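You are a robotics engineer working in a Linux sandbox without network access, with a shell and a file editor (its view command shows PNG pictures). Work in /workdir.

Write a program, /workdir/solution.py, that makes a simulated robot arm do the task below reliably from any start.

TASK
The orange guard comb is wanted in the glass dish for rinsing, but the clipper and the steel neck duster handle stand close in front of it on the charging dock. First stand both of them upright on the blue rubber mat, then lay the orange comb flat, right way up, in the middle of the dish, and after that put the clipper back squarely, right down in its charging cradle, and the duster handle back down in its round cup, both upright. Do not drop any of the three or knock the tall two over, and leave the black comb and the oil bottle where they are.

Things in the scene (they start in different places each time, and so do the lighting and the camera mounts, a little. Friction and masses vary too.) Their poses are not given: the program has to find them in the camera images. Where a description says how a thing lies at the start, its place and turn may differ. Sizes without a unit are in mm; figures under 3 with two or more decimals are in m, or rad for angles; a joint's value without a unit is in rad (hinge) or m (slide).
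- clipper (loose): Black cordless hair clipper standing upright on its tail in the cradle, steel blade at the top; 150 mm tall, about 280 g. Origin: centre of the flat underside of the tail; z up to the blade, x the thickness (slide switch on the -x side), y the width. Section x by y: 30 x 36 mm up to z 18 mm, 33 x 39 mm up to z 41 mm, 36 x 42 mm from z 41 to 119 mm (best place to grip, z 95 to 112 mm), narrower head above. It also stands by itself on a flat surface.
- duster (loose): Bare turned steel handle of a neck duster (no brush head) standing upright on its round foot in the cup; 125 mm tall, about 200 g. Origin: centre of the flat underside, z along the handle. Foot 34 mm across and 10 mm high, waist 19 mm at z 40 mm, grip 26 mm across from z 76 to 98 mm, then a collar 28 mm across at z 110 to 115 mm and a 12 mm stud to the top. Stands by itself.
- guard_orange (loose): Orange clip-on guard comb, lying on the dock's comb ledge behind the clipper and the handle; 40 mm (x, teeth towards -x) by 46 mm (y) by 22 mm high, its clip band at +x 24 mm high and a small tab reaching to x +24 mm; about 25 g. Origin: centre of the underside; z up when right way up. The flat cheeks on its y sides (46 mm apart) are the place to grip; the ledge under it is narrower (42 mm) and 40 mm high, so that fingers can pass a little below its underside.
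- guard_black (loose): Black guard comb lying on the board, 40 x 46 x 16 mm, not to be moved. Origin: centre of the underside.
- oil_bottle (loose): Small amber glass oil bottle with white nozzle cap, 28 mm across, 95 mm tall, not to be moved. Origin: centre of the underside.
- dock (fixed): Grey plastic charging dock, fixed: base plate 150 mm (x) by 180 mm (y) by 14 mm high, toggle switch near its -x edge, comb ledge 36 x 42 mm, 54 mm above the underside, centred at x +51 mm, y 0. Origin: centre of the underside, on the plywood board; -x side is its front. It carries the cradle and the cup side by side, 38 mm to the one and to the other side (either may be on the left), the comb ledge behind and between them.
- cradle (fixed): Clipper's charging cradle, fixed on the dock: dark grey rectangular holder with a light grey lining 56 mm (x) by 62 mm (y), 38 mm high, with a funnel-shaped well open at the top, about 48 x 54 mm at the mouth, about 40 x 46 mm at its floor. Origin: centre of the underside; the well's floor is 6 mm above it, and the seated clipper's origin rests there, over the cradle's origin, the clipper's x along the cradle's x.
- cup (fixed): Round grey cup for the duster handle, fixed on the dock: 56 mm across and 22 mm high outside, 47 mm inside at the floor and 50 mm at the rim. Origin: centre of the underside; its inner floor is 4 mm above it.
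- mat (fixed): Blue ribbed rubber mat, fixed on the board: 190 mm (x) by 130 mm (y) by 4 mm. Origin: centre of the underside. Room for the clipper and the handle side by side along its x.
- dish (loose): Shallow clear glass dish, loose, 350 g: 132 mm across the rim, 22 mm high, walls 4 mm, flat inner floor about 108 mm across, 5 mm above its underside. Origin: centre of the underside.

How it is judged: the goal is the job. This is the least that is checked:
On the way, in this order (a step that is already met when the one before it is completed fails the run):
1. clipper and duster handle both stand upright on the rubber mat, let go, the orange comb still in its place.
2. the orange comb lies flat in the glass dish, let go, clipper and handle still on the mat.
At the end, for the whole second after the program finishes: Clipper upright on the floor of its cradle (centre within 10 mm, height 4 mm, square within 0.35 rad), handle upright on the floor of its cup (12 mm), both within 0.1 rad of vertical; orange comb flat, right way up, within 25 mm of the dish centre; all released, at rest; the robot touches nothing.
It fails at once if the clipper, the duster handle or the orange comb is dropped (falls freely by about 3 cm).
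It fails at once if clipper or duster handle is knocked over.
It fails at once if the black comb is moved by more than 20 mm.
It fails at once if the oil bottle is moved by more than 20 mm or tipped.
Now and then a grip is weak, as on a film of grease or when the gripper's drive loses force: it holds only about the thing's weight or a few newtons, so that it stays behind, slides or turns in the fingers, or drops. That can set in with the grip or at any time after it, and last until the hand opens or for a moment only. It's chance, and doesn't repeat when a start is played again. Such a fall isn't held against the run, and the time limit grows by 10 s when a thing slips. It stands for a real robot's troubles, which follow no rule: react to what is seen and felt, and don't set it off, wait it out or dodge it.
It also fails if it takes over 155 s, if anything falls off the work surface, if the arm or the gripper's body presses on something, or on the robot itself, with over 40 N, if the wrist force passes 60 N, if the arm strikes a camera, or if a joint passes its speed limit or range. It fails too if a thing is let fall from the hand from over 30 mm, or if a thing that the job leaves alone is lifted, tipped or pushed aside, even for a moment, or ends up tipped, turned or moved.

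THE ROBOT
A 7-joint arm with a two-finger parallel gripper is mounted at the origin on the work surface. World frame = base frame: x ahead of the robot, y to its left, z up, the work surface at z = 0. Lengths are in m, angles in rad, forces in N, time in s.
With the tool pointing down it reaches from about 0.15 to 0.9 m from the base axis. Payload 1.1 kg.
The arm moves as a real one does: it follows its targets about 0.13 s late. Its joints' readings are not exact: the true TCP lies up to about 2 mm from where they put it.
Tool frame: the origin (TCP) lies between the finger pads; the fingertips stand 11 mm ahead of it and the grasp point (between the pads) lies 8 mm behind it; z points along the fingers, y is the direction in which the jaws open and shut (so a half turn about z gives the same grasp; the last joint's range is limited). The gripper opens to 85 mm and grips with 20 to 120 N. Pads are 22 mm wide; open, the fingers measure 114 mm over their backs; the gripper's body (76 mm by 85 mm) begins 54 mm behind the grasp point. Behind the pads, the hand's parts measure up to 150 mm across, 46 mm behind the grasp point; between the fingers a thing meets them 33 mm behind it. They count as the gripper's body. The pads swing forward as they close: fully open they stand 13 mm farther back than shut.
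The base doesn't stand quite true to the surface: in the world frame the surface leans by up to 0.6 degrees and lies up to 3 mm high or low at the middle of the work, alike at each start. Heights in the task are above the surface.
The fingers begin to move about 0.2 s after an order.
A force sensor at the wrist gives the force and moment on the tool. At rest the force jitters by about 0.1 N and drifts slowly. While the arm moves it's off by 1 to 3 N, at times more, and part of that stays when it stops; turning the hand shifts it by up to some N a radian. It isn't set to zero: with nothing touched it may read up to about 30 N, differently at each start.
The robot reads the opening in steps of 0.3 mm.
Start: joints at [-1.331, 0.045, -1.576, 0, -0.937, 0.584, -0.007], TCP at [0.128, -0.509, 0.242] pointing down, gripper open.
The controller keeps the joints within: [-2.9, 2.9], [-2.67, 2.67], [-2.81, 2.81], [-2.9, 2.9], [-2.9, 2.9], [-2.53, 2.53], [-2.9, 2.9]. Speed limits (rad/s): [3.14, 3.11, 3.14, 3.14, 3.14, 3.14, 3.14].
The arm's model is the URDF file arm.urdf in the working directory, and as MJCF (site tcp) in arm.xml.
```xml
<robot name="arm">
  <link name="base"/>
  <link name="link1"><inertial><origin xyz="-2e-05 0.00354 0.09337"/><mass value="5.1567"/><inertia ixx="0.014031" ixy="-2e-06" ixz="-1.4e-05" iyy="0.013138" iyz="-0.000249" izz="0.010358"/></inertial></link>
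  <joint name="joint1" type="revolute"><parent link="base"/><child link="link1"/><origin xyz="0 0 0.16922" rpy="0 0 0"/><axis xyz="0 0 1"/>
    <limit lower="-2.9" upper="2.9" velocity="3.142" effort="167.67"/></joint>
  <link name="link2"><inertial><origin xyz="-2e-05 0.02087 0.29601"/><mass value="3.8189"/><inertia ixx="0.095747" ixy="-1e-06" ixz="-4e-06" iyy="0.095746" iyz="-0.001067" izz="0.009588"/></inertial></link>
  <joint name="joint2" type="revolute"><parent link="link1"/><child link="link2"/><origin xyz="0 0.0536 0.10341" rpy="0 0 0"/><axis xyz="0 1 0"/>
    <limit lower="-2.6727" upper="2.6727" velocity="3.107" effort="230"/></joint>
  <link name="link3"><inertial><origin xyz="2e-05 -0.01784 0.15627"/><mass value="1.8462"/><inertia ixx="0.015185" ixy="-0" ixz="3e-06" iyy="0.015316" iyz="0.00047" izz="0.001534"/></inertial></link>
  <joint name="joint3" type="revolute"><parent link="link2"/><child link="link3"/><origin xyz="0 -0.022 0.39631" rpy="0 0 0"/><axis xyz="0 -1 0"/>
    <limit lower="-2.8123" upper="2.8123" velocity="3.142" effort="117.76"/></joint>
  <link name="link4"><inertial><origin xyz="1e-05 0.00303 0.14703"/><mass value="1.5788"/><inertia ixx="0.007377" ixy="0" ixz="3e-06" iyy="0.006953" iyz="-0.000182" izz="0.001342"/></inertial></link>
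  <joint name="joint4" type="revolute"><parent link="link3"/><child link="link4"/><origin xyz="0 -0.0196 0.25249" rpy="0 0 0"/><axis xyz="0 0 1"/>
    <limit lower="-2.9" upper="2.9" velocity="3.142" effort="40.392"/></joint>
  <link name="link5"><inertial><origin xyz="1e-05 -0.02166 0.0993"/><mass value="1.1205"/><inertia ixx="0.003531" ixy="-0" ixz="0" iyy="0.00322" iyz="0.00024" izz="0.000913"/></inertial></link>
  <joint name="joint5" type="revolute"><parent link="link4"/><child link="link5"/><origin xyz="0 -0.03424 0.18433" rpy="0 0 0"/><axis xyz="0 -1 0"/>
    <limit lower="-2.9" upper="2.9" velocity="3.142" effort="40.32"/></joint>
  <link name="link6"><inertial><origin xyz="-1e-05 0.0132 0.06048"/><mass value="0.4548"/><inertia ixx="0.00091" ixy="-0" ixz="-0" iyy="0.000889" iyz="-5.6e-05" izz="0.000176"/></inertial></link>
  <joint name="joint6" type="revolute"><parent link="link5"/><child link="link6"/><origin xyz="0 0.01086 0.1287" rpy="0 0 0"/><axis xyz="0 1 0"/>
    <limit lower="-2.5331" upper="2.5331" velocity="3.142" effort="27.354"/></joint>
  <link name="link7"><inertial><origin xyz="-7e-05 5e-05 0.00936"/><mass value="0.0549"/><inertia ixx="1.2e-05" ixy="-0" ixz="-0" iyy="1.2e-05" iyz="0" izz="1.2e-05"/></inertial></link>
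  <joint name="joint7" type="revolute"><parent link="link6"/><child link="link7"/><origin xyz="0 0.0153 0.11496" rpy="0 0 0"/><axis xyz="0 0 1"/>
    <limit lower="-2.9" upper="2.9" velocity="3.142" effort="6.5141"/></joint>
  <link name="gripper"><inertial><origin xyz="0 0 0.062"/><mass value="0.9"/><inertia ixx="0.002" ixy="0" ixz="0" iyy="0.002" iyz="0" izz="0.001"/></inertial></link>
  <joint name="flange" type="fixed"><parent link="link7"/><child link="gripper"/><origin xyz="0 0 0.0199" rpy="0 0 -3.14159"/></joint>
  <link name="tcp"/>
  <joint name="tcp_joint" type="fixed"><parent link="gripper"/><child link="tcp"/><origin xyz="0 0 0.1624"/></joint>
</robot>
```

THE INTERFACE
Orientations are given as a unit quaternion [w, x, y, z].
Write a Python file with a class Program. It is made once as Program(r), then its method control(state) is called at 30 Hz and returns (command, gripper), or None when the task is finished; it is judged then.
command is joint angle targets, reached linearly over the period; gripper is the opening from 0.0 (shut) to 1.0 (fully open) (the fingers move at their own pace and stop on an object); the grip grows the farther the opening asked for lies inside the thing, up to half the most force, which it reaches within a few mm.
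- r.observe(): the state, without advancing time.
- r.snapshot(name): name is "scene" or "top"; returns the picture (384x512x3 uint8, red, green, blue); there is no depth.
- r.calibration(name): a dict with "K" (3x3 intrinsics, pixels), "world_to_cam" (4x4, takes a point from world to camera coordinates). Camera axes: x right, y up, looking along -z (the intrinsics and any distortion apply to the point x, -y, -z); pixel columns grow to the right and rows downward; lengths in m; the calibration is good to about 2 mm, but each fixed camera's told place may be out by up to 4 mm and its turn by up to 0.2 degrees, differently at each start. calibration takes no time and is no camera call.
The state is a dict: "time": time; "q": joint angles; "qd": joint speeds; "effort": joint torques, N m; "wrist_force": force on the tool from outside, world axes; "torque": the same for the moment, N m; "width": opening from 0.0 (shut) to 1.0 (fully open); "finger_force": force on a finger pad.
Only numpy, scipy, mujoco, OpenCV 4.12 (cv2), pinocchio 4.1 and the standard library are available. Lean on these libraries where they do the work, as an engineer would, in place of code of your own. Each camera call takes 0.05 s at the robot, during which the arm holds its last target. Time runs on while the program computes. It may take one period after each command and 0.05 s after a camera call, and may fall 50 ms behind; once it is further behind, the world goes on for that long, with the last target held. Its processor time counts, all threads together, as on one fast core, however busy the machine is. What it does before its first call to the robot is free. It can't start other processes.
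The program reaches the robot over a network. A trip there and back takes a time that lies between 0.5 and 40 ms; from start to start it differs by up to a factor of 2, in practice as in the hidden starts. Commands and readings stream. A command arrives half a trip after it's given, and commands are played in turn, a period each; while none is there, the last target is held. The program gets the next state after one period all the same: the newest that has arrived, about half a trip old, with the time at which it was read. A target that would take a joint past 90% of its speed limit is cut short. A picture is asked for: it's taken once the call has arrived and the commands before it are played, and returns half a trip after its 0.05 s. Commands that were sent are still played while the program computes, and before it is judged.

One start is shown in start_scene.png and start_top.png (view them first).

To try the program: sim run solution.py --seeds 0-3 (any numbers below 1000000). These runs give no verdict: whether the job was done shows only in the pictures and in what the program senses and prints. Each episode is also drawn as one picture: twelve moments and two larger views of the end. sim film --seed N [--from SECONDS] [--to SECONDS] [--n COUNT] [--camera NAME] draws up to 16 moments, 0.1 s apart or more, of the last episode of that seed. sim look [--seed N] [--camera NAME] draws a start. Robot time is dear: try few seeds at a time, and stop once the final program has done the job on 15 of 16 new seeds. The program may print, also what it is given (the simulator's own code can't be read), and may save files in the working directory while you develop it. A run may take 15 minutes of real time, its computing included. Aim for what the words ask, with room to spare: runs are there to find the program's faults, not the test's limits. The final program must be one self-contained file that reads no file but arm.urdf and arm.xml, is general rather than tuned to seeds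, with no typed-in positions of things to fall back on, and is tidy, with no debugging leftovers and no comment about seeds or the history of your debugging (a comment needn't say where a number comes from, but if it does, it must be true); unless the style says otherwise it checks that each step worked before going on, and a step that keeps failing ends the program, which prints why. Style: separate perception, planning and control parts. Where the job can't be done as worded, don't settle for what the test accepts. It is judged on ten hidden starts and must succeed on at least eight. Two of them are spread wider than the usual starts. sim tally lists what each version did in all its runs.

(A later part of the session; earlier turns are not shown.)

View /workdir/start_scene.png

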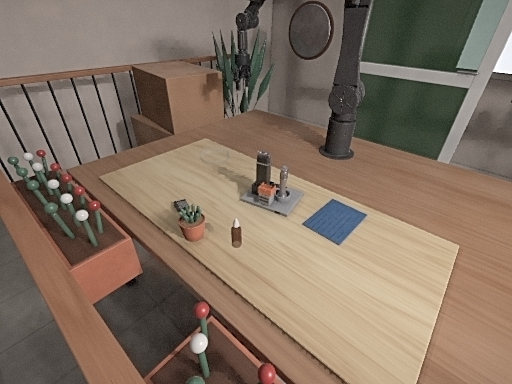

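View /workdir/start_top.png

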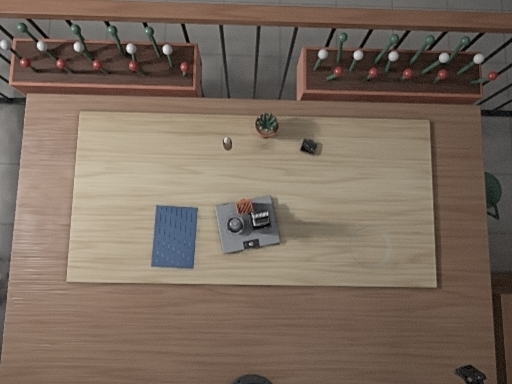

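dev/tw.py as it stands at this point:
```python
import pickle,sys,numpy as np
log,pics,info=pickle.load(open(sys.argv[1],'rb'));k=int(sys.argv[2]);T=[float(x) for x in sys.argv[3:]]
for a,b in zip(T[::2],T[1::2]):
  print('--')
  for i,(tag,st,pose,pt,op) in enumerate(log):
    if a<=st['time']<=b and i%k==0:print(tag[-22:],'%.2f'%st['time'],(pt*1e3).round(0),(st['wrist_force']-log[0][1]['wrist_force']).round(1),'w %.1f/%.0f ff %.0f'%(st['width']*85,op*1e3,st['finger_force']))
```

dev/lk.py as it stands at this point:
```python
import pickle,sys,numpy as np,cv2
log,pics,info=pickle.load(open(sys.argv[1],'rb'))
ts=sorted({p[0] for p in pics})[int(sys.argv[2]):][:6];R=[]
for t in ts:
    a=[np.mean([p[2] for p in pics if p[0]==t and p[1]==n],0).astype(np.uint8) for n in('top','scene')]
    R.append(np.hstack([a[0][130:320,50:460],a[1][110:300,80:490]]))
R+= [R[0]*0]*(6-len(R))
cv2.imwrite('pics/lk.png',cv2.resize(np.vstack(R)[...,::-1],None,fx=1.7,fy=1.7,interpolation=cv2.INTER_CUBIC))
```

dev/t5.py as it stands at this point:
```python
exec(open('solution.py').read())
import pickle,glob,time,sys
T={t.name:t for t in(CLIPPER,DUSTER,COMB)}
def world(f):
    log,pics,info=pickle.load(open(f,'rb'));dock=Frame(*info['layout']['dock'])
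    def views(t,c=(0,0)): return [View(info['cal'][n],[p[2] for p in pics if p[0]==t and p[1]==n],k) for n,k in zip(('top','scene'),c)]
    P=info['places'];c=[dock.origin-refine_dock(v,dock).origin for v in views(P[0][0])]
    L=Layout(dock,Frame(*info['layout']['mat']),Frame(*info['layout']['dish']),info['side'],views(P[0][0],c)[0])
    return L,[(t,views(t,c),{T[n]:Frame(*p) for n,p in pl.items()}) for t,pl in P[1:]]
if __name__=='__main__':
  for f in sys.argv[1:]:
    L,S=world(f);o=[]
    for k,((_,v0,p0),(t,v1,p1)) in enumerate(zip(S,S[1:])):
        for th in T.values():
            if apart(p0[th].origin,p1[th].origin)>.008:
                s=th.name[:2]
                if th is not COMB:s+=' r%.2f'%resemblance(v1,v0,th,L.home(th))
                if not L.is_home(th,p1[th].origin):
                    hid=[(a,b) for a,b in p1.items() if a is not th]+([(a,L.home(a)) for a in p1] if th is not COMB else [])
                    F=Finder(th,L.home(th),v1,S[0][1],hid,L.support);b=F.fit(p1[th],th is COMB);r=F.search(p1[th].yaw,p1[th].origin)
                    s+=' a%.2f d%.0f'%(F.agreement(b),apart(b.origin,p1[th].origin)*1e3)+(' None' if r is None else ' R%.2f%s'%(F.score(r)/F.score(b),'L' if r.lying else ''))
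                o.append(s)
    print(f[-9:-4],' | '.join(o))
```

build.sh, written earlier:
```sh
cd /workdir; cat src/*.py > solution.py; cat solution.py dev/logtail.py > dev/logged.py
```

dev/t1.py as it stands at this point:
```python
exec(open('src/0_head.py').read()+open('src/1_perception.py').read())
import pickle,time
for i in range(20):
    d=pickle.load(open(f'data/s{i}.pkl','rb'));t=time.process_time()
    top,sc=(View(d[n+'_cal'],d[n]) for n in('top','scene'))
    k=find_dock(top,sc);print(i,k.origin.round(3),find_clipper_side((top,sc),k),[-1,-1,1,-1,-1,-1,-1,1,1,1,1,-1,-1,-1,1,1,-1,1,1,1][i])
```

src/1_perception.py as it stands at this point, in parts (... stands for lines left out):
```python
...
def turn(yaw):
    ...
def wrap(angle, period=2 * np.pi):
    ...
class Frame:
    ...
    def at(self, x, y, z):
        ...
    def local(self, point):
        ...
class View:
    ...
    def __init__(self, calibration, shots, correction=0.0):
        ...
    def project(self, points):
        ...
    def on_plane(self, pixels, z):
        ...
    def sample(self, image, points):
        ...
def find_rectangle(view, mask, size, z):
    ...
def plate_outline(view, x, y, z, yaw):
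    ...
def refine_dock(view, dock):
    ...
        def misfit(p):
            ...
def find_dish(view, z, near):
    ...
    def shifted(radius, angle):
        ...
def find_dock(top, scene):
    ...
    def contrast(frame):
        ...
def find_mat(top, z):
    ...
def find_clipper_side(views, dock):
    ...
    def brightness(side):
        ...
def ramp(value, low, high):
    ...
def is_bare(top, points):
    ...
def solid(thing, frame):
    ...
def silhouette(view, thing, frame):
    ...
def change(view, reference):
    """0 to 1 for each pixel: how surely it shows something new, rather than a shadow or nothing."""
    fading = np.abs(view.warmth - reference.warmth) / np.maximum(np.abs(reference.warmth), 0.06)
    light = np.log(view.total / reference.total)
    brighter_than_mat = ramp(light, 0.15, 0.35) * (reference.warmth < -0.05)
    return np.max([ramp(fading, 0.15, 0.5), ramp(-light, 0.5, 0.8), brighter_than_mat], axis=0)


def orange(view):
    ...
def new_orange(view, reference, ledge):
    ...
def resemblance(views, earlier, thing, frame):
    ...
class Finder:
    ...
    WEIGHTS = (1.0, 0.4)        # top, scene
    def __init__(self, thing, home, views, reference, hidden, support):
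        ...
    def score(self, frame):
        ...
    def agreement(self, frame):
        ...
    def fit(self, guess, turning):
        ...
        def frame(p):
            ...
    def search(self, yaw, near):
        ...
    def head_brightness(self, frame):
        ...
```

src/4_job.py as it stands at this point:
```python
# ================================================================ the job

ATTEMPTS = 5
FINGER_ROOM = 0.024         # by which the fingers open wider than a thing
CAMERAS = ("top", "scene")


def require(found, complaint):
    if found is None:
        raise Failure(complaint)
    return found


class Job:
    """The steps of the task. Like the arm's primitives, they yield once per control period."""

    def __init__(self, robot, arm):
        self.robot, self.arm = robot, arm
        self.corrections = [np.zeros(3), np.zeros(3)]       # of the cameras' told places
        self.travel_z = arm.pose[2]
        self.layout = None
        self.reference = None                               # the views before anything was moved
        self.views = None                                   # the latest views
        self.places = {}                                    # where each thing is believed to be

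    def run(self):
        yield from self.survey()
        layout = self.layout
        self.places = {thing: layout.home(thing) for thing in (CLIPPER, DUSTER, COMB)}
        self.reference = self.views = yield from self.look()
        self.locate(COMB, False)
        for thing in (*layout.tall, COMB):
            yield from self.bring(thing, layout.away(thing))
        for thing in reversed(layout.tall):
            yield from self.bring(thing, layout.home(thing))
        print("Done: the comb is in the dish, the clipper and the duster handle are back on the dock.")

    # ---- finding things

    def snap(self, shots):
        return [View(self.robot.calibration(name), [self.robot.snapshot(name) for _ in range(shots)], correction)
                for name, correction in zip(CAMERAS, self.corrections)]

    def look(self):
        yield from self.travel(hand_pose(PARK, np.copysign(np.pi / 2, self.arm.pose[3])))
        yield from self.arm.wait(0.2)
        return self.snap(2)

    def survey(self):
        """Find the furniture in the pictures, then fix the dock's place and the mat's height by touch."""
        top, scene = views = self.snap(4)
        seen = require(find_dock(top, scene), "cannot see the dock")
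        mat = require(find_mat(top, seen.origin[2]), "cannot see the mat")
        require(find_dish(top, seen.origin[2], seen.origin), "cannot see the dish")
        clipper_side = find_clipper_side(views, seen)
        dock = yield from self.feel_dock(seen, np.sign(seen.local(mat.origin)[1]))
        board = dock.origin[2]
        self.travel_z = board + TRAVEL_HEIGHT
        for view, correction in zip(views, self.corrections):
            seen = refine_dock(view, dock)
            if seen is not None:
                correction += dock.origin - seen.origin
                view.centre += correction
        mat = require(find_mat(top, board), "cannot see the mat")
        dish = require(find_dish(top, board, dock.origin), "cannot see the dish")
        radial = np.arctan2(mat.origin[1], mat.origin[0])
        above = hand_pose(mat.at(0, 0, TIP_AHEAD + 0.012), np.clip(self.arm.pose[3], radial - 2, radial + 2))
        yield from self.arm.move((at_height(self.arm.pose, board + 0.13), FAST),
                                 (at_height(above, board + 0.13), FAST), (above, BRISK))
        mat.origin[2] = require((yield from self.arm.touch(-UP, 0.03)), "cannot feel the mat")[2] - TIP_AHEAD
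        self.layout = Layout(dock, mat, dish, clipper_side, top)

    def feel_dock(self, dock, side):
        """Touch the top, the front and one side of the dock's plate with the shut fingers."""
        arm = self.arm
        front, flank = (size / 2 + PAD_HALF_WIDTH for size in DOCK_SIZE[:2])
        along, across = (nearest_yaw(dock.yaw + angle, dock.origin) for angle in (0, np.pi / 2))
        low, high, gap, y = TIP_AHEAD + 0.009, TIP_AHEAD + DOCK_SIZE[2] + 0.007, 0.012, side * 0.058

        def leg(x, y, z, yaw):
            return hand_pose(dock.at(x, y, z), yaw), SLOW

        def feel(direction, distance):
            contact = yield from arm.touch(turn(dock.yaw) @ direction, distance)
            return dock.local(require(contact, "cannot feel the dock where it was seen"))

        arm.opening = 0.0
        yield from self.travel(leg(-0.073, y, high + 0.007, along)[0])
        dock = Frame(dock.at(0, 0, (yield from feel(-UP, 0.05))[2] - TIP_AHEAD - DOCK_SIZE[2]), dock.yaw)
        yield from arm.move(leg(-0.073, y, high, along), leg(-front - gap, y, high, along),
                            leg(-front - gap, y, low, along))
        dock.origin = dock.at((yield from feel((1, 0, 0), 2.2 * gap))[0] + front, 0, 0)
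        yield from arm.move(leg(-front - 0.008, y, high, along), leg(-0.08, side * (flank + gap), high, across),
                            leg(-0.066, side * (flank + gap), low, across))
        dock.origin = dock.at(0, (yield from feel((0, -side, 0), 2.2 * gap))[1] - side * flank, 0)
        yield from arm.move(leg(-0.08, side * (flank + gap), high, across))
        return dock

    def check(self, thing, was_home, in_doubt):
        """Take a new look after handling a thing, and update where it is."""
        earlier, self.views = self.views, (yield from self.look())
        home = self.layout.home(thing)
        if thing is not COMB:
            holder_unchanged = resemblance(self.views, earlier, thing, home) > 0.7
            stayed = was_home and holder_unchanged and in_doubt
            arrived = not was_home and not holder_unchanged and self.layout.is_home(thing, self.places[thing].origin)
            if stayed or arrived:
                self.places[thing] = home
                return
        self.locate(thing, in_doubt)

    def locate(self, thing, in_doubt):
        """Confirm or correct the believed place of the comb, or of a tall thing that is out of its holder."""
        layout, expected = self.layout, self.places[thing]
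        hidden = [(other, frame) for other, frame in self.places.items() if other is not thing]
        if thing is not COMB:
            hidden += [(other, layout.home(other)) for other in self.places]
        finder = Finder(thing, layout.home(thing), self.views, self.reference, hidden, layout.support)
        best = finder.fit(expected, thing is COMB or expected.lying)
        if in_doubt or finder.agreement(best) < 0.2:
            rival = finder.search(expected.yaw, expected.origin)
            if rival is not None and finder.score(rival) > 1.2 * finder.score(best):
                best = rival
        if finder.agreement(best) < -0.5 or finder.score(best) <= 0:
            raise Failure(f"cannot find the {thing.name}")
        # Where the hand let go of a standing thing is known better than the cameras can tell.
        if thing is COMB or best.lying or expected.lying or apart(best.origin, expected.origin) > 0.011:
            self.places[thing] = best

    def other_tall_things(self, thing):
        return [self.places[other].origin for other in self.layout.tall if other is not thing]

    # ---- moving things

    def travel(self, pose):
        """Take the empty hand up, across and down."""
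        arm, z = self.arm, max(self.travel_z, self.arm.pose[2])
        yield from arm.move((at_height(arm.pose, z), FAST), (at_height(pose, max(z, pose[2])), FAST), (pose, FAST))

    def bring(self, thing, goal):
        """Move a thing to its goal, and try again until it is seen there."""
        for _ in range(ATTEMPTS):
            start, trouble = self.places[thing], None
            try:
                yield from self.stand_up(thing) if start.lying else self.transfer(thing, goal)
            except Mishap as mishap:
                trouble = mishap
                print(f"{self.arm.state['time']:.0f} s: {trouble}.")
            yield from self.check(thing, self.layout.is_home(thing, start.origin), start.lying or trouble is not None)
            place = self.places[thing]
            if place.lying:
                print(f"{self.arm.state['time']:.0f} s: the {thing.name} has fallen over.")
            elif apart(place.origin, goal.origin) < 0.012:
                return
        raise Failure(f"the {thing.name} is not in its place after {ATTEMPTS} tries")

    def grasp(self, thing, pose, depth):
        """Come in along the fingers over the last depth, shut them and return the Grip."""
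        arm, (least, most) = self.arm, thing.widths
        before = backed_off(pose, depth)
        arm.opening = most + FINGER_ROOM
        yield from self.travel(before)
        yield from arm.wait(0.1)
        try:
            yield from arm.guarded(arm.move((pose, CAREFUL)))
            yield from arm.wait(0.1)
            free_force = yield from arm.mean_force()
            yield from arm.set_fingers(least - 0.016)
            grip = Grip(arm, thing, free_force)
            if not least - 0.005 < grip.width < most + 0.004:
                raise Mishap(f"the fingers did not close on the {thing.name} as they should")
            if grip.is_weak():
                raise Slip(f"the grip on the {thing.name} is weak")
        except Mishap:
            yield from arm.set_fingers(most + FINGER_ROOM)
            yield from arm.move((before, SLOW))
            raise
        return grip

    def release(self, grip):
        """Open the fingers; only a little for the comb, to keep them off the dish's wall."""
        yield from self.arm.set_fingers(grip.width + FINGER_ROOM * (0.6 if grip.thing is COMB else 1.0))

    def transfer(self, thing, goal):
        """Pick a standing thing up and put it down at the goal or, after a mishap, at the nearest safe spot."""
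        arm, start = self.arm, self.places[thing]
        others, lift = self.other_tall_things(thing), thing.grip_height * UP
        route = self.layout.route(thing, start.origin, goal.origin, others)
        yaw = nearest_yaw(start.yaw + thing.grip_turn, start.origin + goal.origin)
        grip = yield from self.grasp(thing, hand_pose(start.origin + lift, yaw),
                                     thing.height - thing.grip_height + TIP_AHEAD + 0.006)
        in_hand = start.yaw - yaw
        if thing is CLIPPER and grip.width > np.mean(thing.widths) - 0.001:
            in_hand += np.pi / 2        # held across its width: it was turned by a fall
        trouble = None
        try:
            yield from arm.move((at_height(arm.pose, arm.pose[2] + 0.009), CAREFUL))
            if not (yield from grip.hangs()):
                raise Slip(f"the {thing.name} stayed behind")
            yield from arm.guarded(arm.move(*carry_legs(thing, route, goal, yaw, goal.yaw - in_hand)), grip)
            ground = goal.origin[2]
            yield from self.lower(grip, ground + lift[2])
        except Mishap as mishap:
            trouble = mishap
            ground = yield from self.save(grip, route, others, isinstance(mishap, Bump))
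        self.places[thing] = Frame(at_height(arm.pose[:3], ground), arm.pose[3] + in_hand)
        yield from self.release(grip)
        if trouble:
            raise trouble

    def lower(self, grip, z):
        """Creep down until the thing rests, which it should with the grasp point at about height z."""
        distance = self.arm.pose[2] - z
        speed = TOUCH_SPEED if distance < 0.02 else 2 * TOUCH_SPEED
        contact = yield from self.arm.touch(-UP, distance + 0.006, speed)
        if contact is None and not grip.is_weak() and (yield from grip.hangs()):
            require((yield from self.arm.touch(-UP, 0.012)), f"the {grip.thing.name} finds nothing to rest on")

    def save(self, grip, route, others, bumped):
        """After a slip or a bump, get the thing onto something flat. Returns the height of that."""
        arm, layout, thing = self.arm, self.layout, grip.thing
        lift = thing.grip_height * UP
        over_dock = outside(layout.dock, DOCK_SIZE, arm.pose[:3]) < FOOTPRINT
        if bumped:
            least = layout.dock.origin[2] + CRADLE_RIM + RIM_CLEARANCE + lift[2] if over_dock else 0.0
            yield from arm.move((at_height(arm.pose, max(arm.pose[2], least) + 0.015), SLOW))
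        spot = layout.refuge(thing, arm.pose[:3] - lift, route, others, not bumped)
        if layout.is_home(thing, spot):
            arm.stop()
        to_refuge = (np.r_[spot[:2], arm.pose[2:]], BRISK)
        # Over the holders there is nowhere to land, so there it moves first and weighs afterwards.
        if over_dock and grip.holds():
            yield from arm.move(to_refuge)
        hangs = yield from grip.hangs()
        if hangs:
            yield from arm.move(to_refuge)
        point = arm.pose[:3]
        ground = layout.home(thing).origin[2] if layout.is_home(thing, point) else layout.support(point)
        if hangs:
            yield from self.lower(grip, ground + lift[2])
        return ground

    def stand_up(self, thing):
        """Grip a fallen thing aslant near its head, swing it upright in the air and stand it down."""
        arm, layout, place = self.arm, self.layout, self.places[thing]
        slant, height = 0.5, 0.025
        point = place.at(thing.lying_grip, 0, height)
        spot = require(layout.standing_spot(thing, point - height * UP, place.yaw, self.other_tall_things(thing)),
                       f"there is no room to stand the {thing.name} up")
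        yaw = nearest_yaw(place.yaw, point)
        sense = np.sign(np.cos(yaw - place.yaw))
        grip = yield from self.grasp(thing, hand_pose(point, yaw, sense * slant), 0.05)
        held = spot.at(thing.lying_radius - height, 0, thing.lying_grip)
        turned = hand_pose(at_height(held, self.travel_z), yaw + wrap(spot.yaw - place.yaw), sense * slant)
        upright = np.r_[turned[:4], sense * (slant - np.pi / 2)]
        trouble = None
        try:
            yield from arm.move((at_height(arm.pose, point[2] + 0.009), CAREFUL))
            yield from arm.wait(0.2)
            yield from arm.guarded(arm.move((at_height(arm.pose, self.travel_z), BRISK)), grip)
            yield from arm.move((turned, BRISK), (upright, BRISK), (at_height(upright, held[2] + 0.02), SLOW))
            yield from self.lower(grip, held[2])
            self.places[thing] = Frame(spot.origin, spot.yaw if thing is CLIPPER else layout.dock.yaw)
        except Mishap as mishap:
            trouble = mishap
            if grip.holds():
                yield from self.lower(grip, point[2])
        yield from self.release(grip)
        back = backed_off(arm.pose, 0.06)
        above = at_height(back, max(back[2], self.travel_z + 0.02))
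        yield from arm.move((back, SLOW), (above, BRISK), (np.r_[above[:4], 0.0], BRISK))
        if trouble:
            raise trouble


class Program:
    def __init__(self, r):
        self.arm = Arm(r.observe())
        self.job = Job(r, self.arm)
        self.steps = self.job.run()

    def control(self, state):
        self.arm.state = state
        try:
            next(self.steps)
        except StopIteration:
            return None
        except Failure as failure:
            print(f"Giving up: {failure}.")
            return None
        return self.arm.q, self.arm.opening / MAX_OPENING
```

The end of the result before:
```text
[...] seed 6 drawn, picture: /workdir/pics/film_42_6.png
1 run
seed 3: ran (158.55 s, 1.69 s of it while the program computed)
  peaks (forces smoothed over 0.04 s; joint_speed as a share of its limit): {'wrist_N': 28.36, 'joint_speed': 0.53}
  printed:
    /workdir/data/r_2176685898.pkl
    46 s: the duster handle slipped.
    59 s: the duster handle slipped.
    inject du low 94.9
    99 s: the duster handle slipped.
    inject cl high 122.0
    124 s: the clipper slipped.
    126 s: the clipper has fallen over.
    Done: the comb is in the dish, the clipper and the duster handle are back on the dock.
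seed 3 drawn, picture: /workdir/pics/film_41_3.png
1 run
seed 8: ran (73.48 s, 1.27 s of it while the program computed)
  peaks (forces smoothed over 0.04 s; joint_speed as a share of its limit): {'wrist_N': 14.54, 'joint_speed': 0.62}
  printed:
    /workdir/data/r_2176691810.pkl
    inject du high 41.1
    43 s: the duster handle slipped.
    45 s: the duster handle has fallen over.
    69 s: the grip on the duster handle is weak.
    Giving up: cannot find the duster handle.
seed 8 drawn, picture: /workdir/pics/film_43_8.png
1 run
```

```bash
cd /workdir; python dev/tw.py data/r_2176696706.pkl 2 23 24.5 35.3 36.3 101.5 102.8;  python dev/tw.py data/r_2176685898.pkl 2 41 42.5 55 56; python dev/tw.py data/r_2176691810.pkl 3 65.5 69;python dev/lk.py data/r_2176691810.pkl 2; python dev/t5.py data/r_21766*
```

View /workdir/pics/lk.png

```text
--
nsfer.grasp.mean_force 23.06 [637. 136. 152.] [-1.  -1.1  0.5] w 65.9/66 ff 0
sfer.grasp.set_fingers 23.12 [637. 136. 152.] [-0.9 -1.1  0.3] w 65.9/62 ff 0
sfer.grasp.set_fingers 23.19 [637. 136. 152.] [-0.9 -1.3  0.4] w 65.9/58 ff 0
sfer.grasp.set_fingers 23.26 [637. 136. 152.] [-0.9 -1.3  0.6] w 65.9/54 ff 0
sfer.grasp.set_fingers 23.32 [637. 136. 152.] [-1.  -1.3  0.4] w 64.3/50 ff 0
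sfer.grasp.set_fingers 23.39 [638. 136. 152.] [-1.1 -1.3  0.4] w 60.4/46 ff 0
sfer.grasp.set_fingers 23.46 [637. 136. 152.] [-0.8 -1.2  0.6] w 56.5/42 ff 0
sfer.grasp.set_fingers 23.52 [637. 136. 152.] [-1.1 -1.2  0.3] w 52.6/38 ff 0
sfer.grasp.set_fingers 23.59 [637. 136. 152.] [-1.  -1.2  0.5] w 48.6/34 ff 0
sfer.grasp.set_fingers 23.66 [638. 136. 152.] [-0.6 -1.3  0.7] w 44.4/30 ff 0
sfer.grasp.set_fingers 23.73 [638. 136. 152.] [-1.  -1.5  0.5] w 40.5/26 ff 0
sfer.grasp.set_fingers 23.79 [638. 136. 152.] [-1.8 -1.   1.6] w 36.6/22 ff 3
grasp.set_fingers.wait 23.86 [638. 136. 152.] [-1.5 -1.6 11.9] w 34.6/20 ff 59
grasp.set_fingers.wait 23.93 [638. 136. 152.] [-1.  -1.6 11.6] w 34.6/20 ff 59
grasp.set_fingers.wait 23.99 [638. 136. 152.] [-1.2 -1.7 11.5] w 34.6/20 ff 59
grasp.set_fingers.wait 24.06 [638. 136. 152.] [-0.4 -1.4 -1. ] w 34.6/20 ff 63
grasp.set_fingers.wait 24.12 [638. 136. 152.] [-0.6 -1.4 -0.8] w 35.6/20 ff 13
sfer.grasp.set_fingers 24.19 [638. 136. 152.] [-0.6 -1.2 -0.5] w 35.6/22 ff 10
sfer.grasp.set_fingers 24.26 [638. 136. 152.] [-0.5 -1.2 -0.6] w 35.6/26 ff 10
sfer.grasp.set_fingers 24.32 [638. 136. 152.] [-0.5 -1.3 -0.7] w 35.6/30 ff 10
sfer.grasp.set_fingers 24.39 [638. 136. 152.] [-0.6 -1.3 -0.7] w 35.6/34 ff 10
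sfer.grasp.set_fingers 24.46 [638. 136. 152.] [-0.6 -1.3 -0.6] w 35.6/38 ff 10
--
nsfer.save.lower.touch 35.36 [638. 135. 206.] [-1.2 -0.9 -2.4] w 34.0/20 ff 66
nsfer.save.lower.touch 35.42 [638. 135. 206.] [-0.8 -0.7 -2.4] w 34.0/20 ff 66
nsfer.save.lower.touch 35.49 [637. 135. 205.] [-0.9 -0.8 -2.2] w 34.0/20 ff 66
nsfer.save.lower.touch 35.56 [637. 135. 204.] [-0.8 -0.9 -2.6] w 34.0/20 ff 66
nsfer.save.lower.touch 35.62 [637. 135. 203.] [-0.9 -1.3 -2.4] w 34.0/20 ff 66
nsfer.save.lower.touch 35.69 [637. 135. 202.] [-0.9 -1.3 -2.4] w 34.0/20 ff 66
nsfer.save.lower.touch 35.76 [637. 135. 201.] [-0.8 -1.  -2. ] w 34.0/20 ff 66
nsfer.save.lower.touch 35.83 [637. 135. 199.] [-0.9 -1.1 -2.1] w 34.0/20 ff 66
nsfer.save.lower.touch 35.89 [637. 135. 197.] [-0.9 -0.8 -2.4] w 34.0/20 ff 66
nsfer.save.lower.touch 35.96 [637. 135. 195.] [-0.9 -0.6 -2.5] w 34.0/20 ff 66
nsfer.save.lower.touch 36.02 [637. 135. 193.] [-1.2 -0.9 -2.3] w 34.0/20 ff 66
nsfer.save.lower.touch 36.09 [637. 135. 191.] [-1.2 -0.8 -2.1] w 34.0/20 ff 66
nsfer.save.lower.touch 36.16 [637. 135. 190.] [-0.9 -1.2 -2.3] w 34.0/20 ff 66
nsfer.save.lower.touch 36.23 [637. 135. 188.] [-0.9 -0.8 -1.8] w 34.0/20 ff 66
nsfer.save.lower.touch 36.29 [638. 135. 187.] [-1.  -1.4 -2.5] w 34.0/20 ff 66
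--
sfer.grasp.set_fingers 101.54 [567. 361. 109.] [-1.  -1.2 -0.2] w 49.9/36 ff 0
sfer.grasp.set_fingers 101.61 [567. 361. 109.] [-1.  -1.2 -0.2] w 46.4/32 ff 0
sfer.grasp.set_fingers 101.67 [566. 361. 109.] [-1.  -1.1 -0.1] w 42.4/28 ff 0
sfer.grasp.set_fingers 101.74 [567. 361. 109.] [-1.1 -1.1 -0.2] w 38.5/24 ff 0
sfer.grasp.set_fingers 101.81 [567. 361. 109.] [-1.1 -1.1 -0.3] w 34.6/20 ff 0
sfer.grasp.set_fingers 101.88 [566. 361. 109.] [-1.1 -1.2 -0.3] w 30.4/16 ff 0
sfer.grasp.set_fingers 101.94 [567. 361. 109.] [-0.5 -1.5  1.7] w 26.8/12 ff 10
grasp.set_fingers.wait 102.01 [567. 361. 109.] [-1.  -1.9  7. ] w 25.1/10 ff 58
grasp.set_fingers.wait 102.08 [567. 361. 109.] [-1.  -1.6  7.1] w 25.1/10 ff 58
grasp.set_fingers.wait 102.14 [567. 361. 109.] [-0.9 -1.8  7.1] w 25.1/10 ff 58
grasp.set_fingers.wait 102.21 [567. 361. 109.] [-0.7 -1.  -0.6] w 24.8/10 ff 57
grasp.set_fingers.wait 102.28 [567. 361. 109.] [-0.7 -1.  -1.9] w 26.1/10 ff 16
sfer.grasp.set_fingers 102.34 [567. 361. 109.] [-0.8 -1.2 -1.8] w 26.4/12 ff 13
sfer.grasp.set_fingers 102.41 [567. 361. 109.] [-0.8 -0.9 -1.9] w 26.4/16 ff 13
sfer.grasp.set_fingers 102.47 [567. 361. 109.] [-0.8 -1.1 -1.9] w 26.4/20 ff 13
sfer.grasp.set_fingers 102.54 [567. 361. 109.] [-0.8 -1.1 -1.8] w 26.4/24 ff 13
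sfer.grasp.set_fingers 102.61 [567. 361. 109.] [-0.8 -0.9 -2. ] w 26.4/28 ff 13
sfer.grasp.set_fingers 102.67 [567. 361. 109.] [-0.8 -1.1 -0.2] w 24.8/32 ff 59
sfer.grasp.set_fingers 102.74 [567. 361. 109.] [-0.8 -1.  -0.4] w 24.8/36 ff 59
--
transfer.save.move 41.01 [486. -50. 182.] [-0.1 -1.  -1.6] w 25.5/10 ff 34
transfer.save.move 41.08 [486. -55. 181.] [-0.6 -1.3 -2. ] w 25.5/10 ff 33
transfer.save.move 41.14 [486. -54. 181.] [-0.4 -0.  -1.8] w 25.5/10 ff 33
ansfer.save.hangs.wait 41.21 [486. -54. 181.] [-0.  -0.1 -2. ] w 25.5/10 ff 33
ansfer.save.hangs.wait 41.27 [486. -54. 181.] [-0.  -0.1 -1.9] w 25.5/10 ff 33
ansfer.save.hangs.wait 41.34 [487. -54. 181.] [ 0.2 -0.3 -2.2] w 25.5/10 ff 33
.save.hangs.mean_force 41.41 [487. -54. 181.] [ 0.3 -0.2 -2.3] w 25.5/10 ff 33
.save.hangs.mean_force 41.48 [487. -54. 180.] [ 0.1 -0.2 -2.2] w 25.5/10 ff 33
.save.hangs.mean_force 41.54 [487. -54. 180.] [-0.   0.  -2.4] w 25.5/10 ff 33
.save.lower.touch.wait 41.61 [487. -54. 180.] [ 0.2 -0.  -2.2] w 25.5/10 ff 33
.save.lower.touch.wait 41.67 [487. -54. 180.] [ 0.1  0.  -2.2] w 25.5/10 ff 33
lower.touch.mean_force 41.74 [487. -54. 180.] [-0.1 -0.1 -2.1] w 25.5/10 ff 33
lower.touch.mean_force 41.81 [487. -54. 180.] [-0.  -0.1 -2.1] w 25.5/10 ff 33
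lower.touch.mean_force 41.88 [488. -54. 180.] [-0.  -0.3 -2. ] w 25.5/10 ff 33
nsfer.save.lower.touch 41.94 [488. -54. 180.] [-0.1 -0.1 -1.8] w 25.5/10 ff 33
nsfer.save.lower.touch 42.01 [488. -54. 180.] [-0.3 -0.  -2. ] w 25.5/10 ff 33
nsfer.save.lower.touch 42.08 [489. -54. 180.] [ 0.1 -0.5 -2. ] w 25.5/10 ff 33
nsfer.save.lower.touch 42.14 [489. -54. 179.] [ 0.1 -0.5 -2.1] w 25.5/10 ff 33
nsfer.save.lower.touch 42.21 [490. -54. 179.] [-0.2 -0.5 -2. ] w 25.5/10 ff 33
nsfer.save.lower.touch 42.27 [490. -54. 177.] [-0.4 -0.3 -2. ] w 25.5/10 ff 33
nsfer.save.lower.touch 42.34 [490. -54. 175.] [-0.1 -0.  -2.1] w 25.5/10 ff 33
nsfer.save.lower.touch 42.41 [489. -54. 173.] [ 0.3  0.5 -2. ] w 25.5/10 ff 33
nsfer.save.lower.touch 42.48 [489. -54. 171.] [-0.3 -0.3 -2.2] w 25.5/10 ff 33
--
transfer.guarded 55.02 [ 469. -126.  126.] [-0.5  0.  -1.7] w 24.8/10 ff 59
transfer.guarded 55.09 [ 467. -135.  126.] [-0.   0.5 -2.3] w 24.8/10 ff 59
transfer.guarded 55.16 [ 464. -143.  126.] [ 0.6  0.1 -2.3] w 24.8/10 ff 59
transfer.guarded 55.23 [ 461. -152.  126.] [-0.  -0.2 -1.7] w 24.8/10 ff 59
transfer.guarded 55.29 [ 458. -161.  126.] [ 0.1 -0.3 -2. ] w 24.8/10 ff 59
transfer.guarded 55.36 [ 455. -170.  126.] [-0.1  0.1 -1.4] w 24.8/10 ff 59
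transfer.guarded 55.42 [ 452. -178.  126.] [-0.6  0.4 -1.8] w 24.8/10 ff 59
transfer.guarded 55.49 [ 451. -188.  126.] [-0.3 -0.3 -2.3] w 24.8/10 ff 59
transfer.guarded 55.56 [ 449. -197.  126.] [ 0.   0.2 -2.2] w 24.8/10 ff 59
transfer.guarded 55.62 [ 447. -206.  126.] [ 0.2  0.6 -2.5] w 24.8/10 ff 59
transfer.guarded 55.69 [ 445. -215.  126.] [ 0.1 -0.6 -1.8] w 24.8/10 ff 59
transfer.guarded 55.76 [ 443. -224.  126.] [-0.2 -0.4 -2.1] w 24.8/10 ff 59
transfer.guarded 55.83 [ 440. -233.  126.] [ 0.3  0.4 -2.2] w 24.8/10 ff 59
transfer.guarded 55.89 [ 438. -242.  127.] [ 0.1  0.1 -1.4] w 24.8/10 ff 59
ansfer.save.hangs.wait 55.96 [ 436. -252.  127.] [ 0.4  0.  -2.3] w 25.5/10 ff 33
--
transfer.grasp.guarded 65.53 [661. 198. 159.] [1.1 1.3 0. ] w 49.9/50 ff 0
transfer.grasp.guarded 65.62 [660. 198. 153.] [1.4 1.3 0. ] w 49.9/50 ff 0
transfer.grasp.guarded 65.72 [659. 198. 148.] [ 1.3  1.2 -0.1] w 49.9/50 ff 0
transfer.grasp.guarded 65.83 [659. 197. 143.] [ 1.   1.8 -0.1] w 49.9/50 ff 0
transfer.grasp.guarded 65.92 [659. 198. 139.] [1.  1.5 0.5] w 49.9/50 ff 0
transfer.grasp.guarded 66.03 [660. 198. 135.] [ 0.8  1.8 -0.2] w 49.9/50 ff 0
transfer.grasp.guarded 66.12 [660. 198. 130.] [1.4 1.5 0.4] w 49.9/50 ff 0
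transfer.grasp.guarded 66.22 [660. 198. 125.] [ 1.4  1.4 -0. ] w 49.9/50 ff 0
transfer.grasp.guarded 66.33 [660. 198. 121.] [ 1.6  1.2 -0.4] w 49.9/50 ff 0
transfer.grasp.guarded 66.42 [660. 198. 116.] [1.2 1.7 0.2] w 49.9/50 ff 0
transfer.grasp.guarded 66.53 [660. 198. 112.] [1.7 1.4 0.2] w 49.9/50 ff 0
transfer.grasp.wait 66.62 [660. 198. 108.] [ 1.1  1.7 -0.1] w 49.9/50 ff 0
nsfer.grasp.mean_force 66.72 [660. 198. 107.] [ 1.2  1.4 -0.3] w 49.9/50 ff 0
nsfer.grasp.mean_force 66.83 [660. 198. 107.] [1.3 1.3 0.4] w 49.9/50 ff 0
sfer.grasp.set_fingers 66.92 [660. 198. 107.] [1.5 1.1 0.1] w 49.9/44 ff 0
sfer.grasp.set_fingers 67.03 [660. 198. 107.] [1.5 1.3 0.2] w 49.9/38 ff 0
sfer.grasp.set_fingers 67.12 [660. 198. 107.] [1.4 1.1 0.1] w 46.4/32 ff 0
sfer.grasp.set_fingers 67.22 [660. 198. 107.] [1.5 1.2 0.2] w 40.5/26 ff 0
sfer.grasp.set_fingers 67.33 [660. 198. 107.] [1.6 1.3 0.1] w 34.6/20 ff 0
sfer.grasp.set_fingers 67.42 [660. 198. 107.] [1.2 1.3 0.3] w 28.4/14 ff 0
grasp.set_fingers.wait 67.53 [660. 198. 107.] [0.7 1.1 2.1] w 24.8/10 ff 58
grasp.set_fingers.wait 67.62 [660. 198. 107.] [0.6 1.1 2.3] w 24.8/10 ff 58
grasp.set_fingers.wait 67.72 [660. 198. 107.] [ 1.2  1.3 -1.6] w 24.8/10 ff 57
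grasp.set_fingers.wait 67.83 [660. 198. 107.] [ 1.3  1.2 -1.9] w 25.5/10 ff 33
sfer.grasp.set_fingers 67.92 [660. 198. 107.] [ 1.4  1.2 -1.8] w 25.5/16 ff 32
sfer.grasp.set_fingers 68.03 [660. 198. 107.] [ 1.3  1.3 -2. ] w 25.5/22 ff 32
sfer.grasp.set_fingers 68.12 [660. 198. 107.] [ 1.3  1.3 -1.9] w 25.5/28 ff 32
sfer.grasp.set_fingers 68.22 [660. 198. 107.] [ 0.9  1.2 -1.4] w 24.8/34 ff 59
sfer.grasp.set_fingers 68.33 [660. 198. 107.] [ 1.3  1.3 -2. ] w 25.8/40 ff 22
sfer.grasp.set_fingers 68.42 [660. 198. 107.] [ 1.1  1.5 -0.1] w 31.3/46 ff 0
grasp.set_fingers.wait 68.53 [660. 198. 107.] [ 1.2  1.2 -0. ] w 37.5/50 ff 0
grasp.set_fingers.wait 68.62 [660. 198. 107.] [ 1.2  1.3 -0.1] w 43.4/50 ff 0
grasp.set_fingers.wait 68.72 [660. 198. 107.] [ 1.2  1.3 -0.1] w 49.6/50 ff 0
grasp.set_fingers.wait 68.83 [660. 198. 107.] [ 1.2  1.3 -0.2] w 49.9/50 ff 0
transfer.grasp.move 68.92 [660. 198. 107.] [ 1.1  1.3 -0. ] w 49.9/50 ff 0
85898 cl r0.19 a0.57 d5 R1.00 | du r0.12 a-0.25 d2 R1.00 | du r1.00 a0.44 d2 R1.00 | du r1.00 a0.40 d4 R1.00 | or a0.43 d0 R1.00 | du r1.00 a-0.36 d6 R1.02 | du r0.14 | cl r1.00 a0.60 d0 R1.00L | cl r1.00 a0.52 d3 R1.00 | cl r0.37
91810 cl r0.02 a0.69 d3 R1.00 | du r-0.00 a0.43 d0 R1.00L | du r1.00 a-0.40 d5 R0.95
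96706 cl r0.42 a0.75 d4 R1.00 | du r-0.07 a0.66 d8 R1.00 | or a0.74 d0 R1.00 | du r-0.10 | cl r0.41
```

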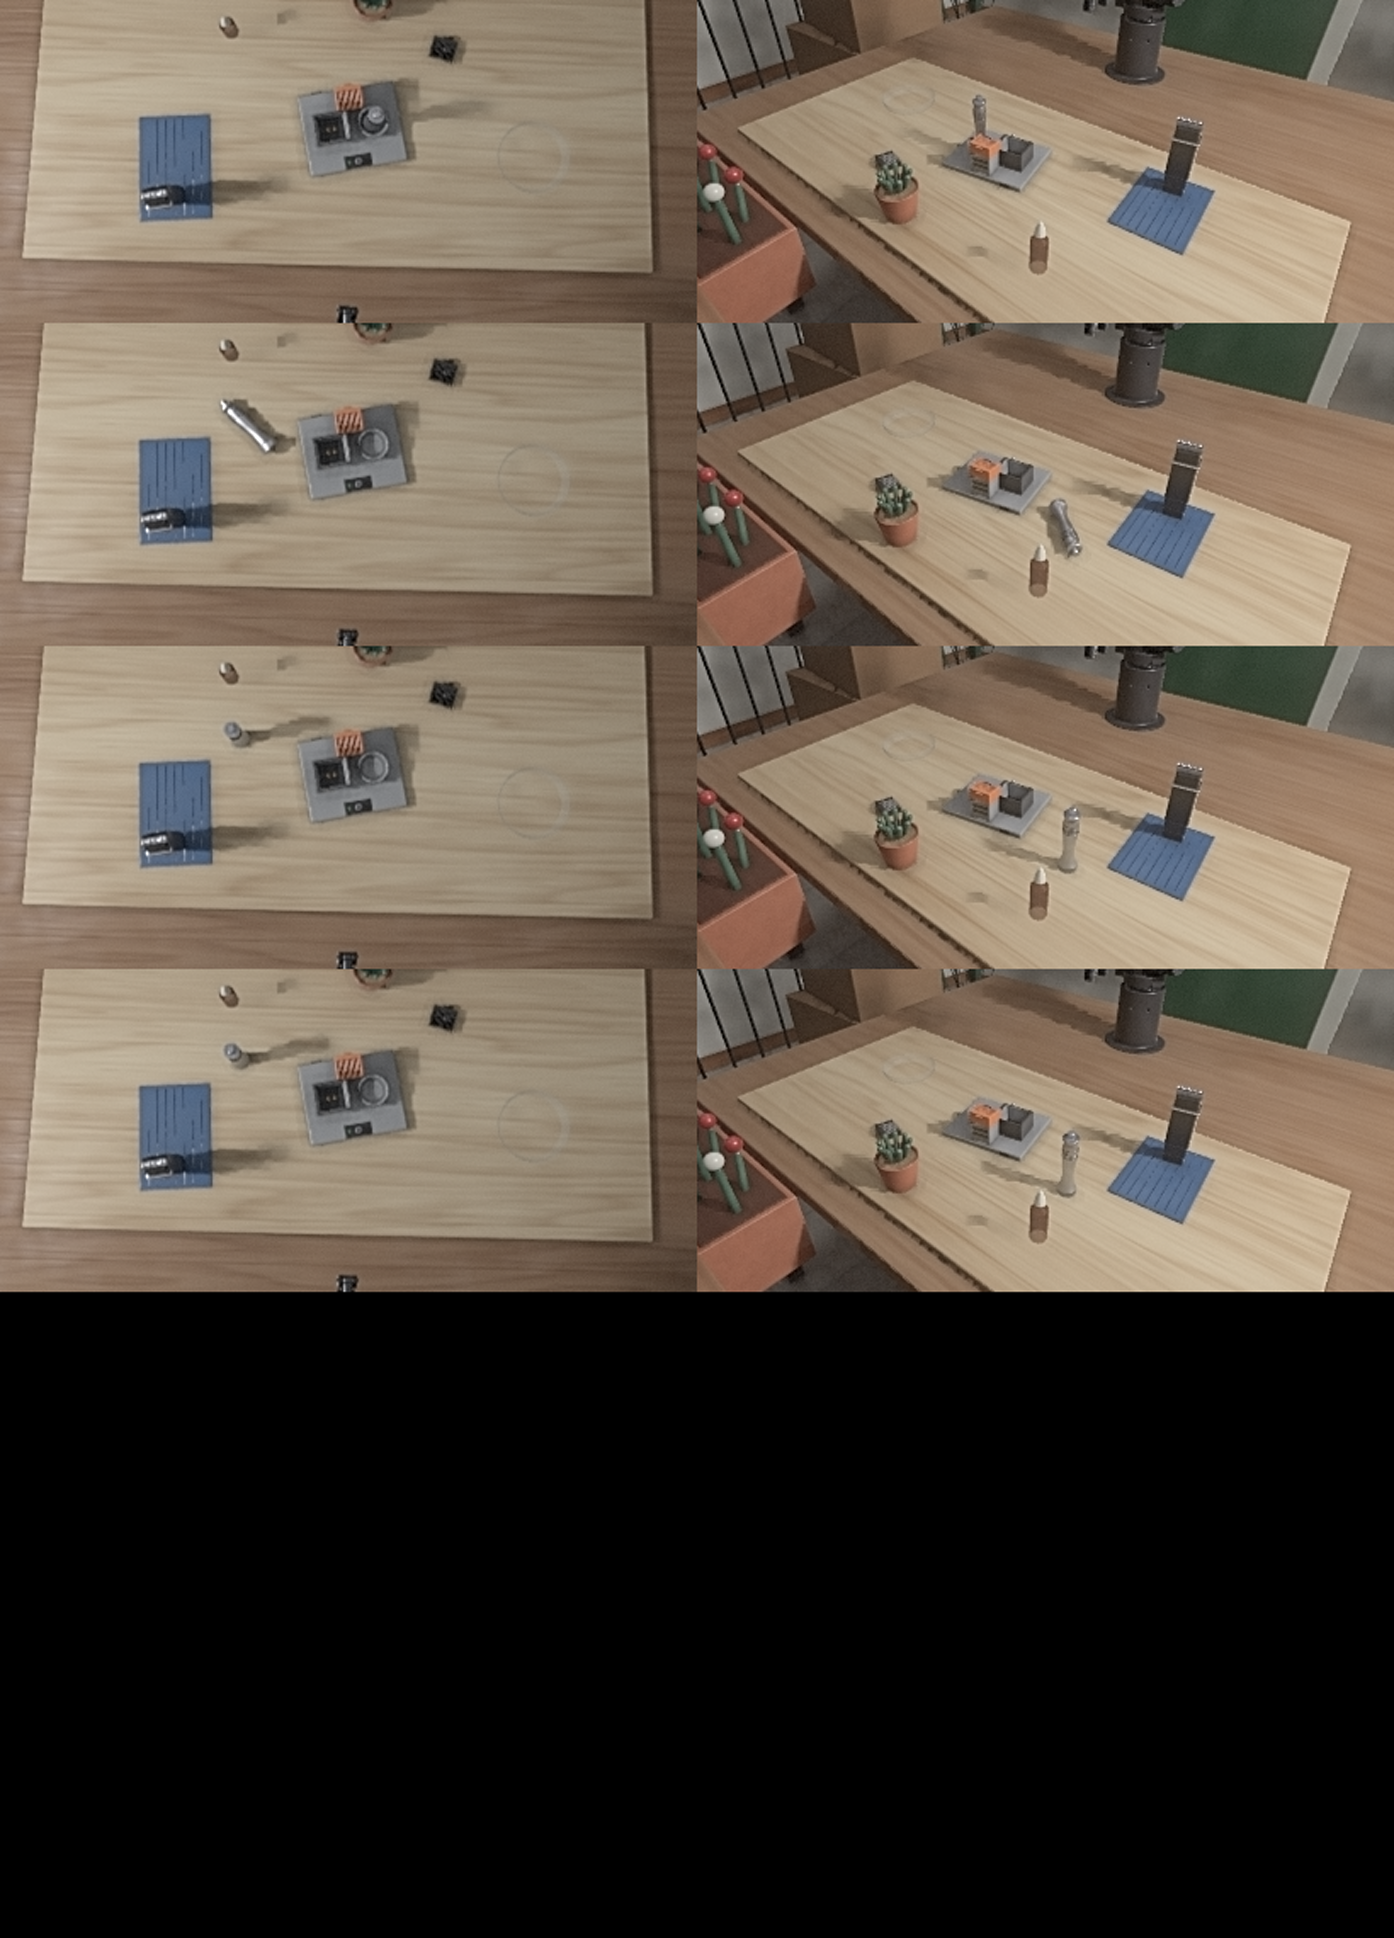

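```bash
cd /workdir; cat > dev/sub.py <<'E'
def sub(f,*pairs):
    s=open(f).read()
    for a,b in pairs:
        assert a in s,a
        s=s.replace(a,b)
    open(f,'w').write(s)
E
python - <<'E'
exec(open('dev/sub.py').read())
sub('src/1_perception.py',("    return np.max([ramp(fading, 0.15, 0.5), ramp(-light, 0.5, 0.8), brighter_than_mat], axis=0)","    shadow_or_steel = 0.4 * ramp(np.abs(light), 0.04, 0.1)\n    return np.max([ramp(fading, 0.15, 0.5), ramp(-light, 0.5, 0.8), brighter_than_mat, shadow_or_steel], axis=0)"))
sub('src/4_job.py',("ATTEMPTS = 5","ATTEMPTS = 6"),('''            yield from arm.wait(0.1)
            free_force = yield from arm.mean_force()
            yield from arm.set_fingers(least - 0.016)
            grip = Grip(arm, thing, free_force)
            if not least - 0.005 < grip.width < most + 0.004:
                raise Mishap(f"the fingers did not close on the {thing.name} as they should")
            if grip.is_weak():
                raise Slip(f"the grip on the {thing.name} is weak")
        except Mishap:
            yield from arm.set_fingers(most + FINGER_ROOM)
            yield from arm.move((before, SLOW))
            raise
        return grip
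''','''            yield from arm.wait(0.1)
            free_force = yield from arm.mean_force()
            for _ in range(3):
                yield from arm.set_fingers(least - 0.016)
                grip = Grip(arm, thing, free_force)
                if not least - 0.005 < grip.width < most + 0.004:
                    raise Mishap(f"the fingers did not close on the {thing.name} as they should")
                if not grip.is_weak():
                    return grip
                self.report(f"the grip on the {thing.name} is weak")
                yield from self.release(grip)
            raise Mishap(f"there is no firm grip on the {thing.name}")
        except Mishap:
            yield from arm.set_fingers(most + FINGER_ROOM)
            yield from arm.move((before, SLOW))
            raise
'''),('''print(f"{self.arm.state['time']:.0f} s: {trouble}.")''','self.report(trouble)'),
('''print(f"{self.arm.state['time']:.0f} s: the {thing.name} has fallen over.")''','self.report(f"the {thing.name} has fallen over")'),
('''        print("Done: the comb is in the dish, the clipper and the duster handle are back on the dock.")
''','''        self.locate(COMB, False)
        if apart(self.places[COMB].origin, layout.dish.origin) > 0.02:
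            raise Failure("the comb is no longer in the middle of the dish")
        self.report("done; the comb is in the dish, the clipper and the duster handle are back on the dock")

    def report(self, news):
        print(f"{self.arm.state['time']:.0f} s: {news}.")
'''))
E
sh dev/build.sh; python dev/t5.py data/r_217* | sed 's/ r-\?[0-9.]*//g'; mkdir -p old; mv data/r_* old/; sim run dev/logged.py --seeds 100-107 | grep -v drawn
```

```text
22047 cl a0.83 d5 R1.00 | du a0.47 d3 R1.00 | or a0.84 d1 R1.00 | du
10244 du a0.55 d3 R1.00 | cl a0.91 d5 R1.00 | or a0.79 d0 R1.00 | cl | du
00443 du a0.14 d1 R1.00 | du a0.44 d1 R1.00 | cl a0.78 d6 R1.00 | or a0.81 d1 R1.00 | cl | du
52223 du a0.27 d1 R1.00 | du a0.42 d4 R1.00 | cl a0.78 d4 R1.00 | or a0.74 d0 R1.00 | cl | du
52451 cl a0.82 d0 R1.00L | cl a0.58 d10 R1.00 | cl a0.85 d3 R1.00 | du a0.51 d1 R1.00 | or a0.84 d0 R1.00 | du | cl
56706 cl a0.48 d1 R1.00 | cl a0.77 d2 R1.00 | du a0.82 d3 R0.98
85898 cl a0.63 d5 R1.00 | du a0.01 d3 R1.00 | du a0.48 d3 R1.00 | du a0.46 d4 R1.00 | or a0.43 d0 R1.00 | du a0.01 d5 R1.00 | du | cl a0.67 d2 R1.00L | cl a0.58 d2 R1.00 | cl
91810 cl a0.70 d3 R1.00 | du a0.48 d0 R1.00L | du a-0.02 d5 R1.00
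96706 cl a0.78 d3 R1.00 | du a0.70 d7 R1.00 | or a0.74 d0 R1.00 | du | cl
seed 100: ran (94.56 s, 0.63 s of it while the program computed)
  peaks (forces smoothed over 0.04 s; joint_speed as a share of its limit): {'wrist_N': 21.16, 'joint_speed': 0.44}
  printed:
    /workdir/data/r_2180455670.pkl
    68 s: the grip on the clipper is weak.
    93 s: done; the comb is in the dish, the clipper and the duster handle are back on the dock.
seed 101: ran (111.92 s, 0.73 s of it while the program computed)
  peaks (forces smoothed over 0.04 s; joint_speed as a share of its limit): {'wrist_N': 16.5, 'joint_speed': 0.38}
  printed:
    /workdir/data/r_2180459331.pkl
    61 s: the orange comb slipped.
    83 s: the grip on the clipper is weak.
    110 s: done; the comb is in the dish, the clipper and the duster handle are back on the dock.
seed 102: ran (94.92 s, 0.49 s of it while the program computed)
  peaks (forces smoothed over 0.04 s; joint_speed as a share of its limit): {'wrist_N': 18.14, 'joint_speed': 0.36}
  printed:
    /workdir/data/r_2180455744.pkl
    93 s: done; the comb is in the dish, the clipper and the duster handle are back on the dock.
seed 103: ran (89.13 s, 0.66 s of it while the program computed)
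  peaks (forces smoothed over 0.04 s; joint_speed as a share of its limit): {'wrist_N': 23.78, 'joint_speed': 0.59}
  printed:
    /workdir/data/r_2180453570.pkl
    87 s: done; the comb is in the dish, the clipper and the duster handle are back on the dock.
seed 104: ran (94.32 s, 0.51 s of it while the program computed)
  peaks (forces smoothed over 0.04 s; joint_speed as a share of its limit): {'wrist_N': 18.84, 'joint_speed': 0.54}
  printed:
    /workdir/data/r_2181820759.pkl
    93 s: done; the comb is in the dish, the clipper and the duster handle are back on the dock.
seed 105: ran (91.77 s, 0.68 s of it while the program computed)
  peaks (forces smoothed over 0.04 s; joint_speed as a share of its limit): {'wrist_N': 14.45, 'joint_speed': 0.36}
  printed:
    /workdir/data/r_2181943021.pkl
    90 s: done; the comb is in the dish, the clipper and the duster handle are back on the dock.
seed 106: ran (88.72 s, 0.45 s of it while the program computed)
  peaks (forces smoothed over 0.04 s; joint_speed as a share of its limit): {'wrist_N': 21.17, 'joint_speed': 0.36}
  printed:
    /workdir/data/r_2182025541.pkl
    87 s: done; the comb is in the dish, the clipper and the duster handle are back on the dock.
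seed 107: ran (89.76 s, 0.4 s of it while the program computed)
  peaks (forces smoothed over 0.04 s; joint_speed as a share of its limit): {'wrist_N': 18.7, 'joint_speed': 0.4}
  printed:
    /workdir/data/r_2182298074.pkl
    42 s: the clipper slipped.
    49 s: the grip on the orange comb is weak.
    88 s: done; the comb is in the dish, the clipper and the duster handle are back on the dock.
8 run
```

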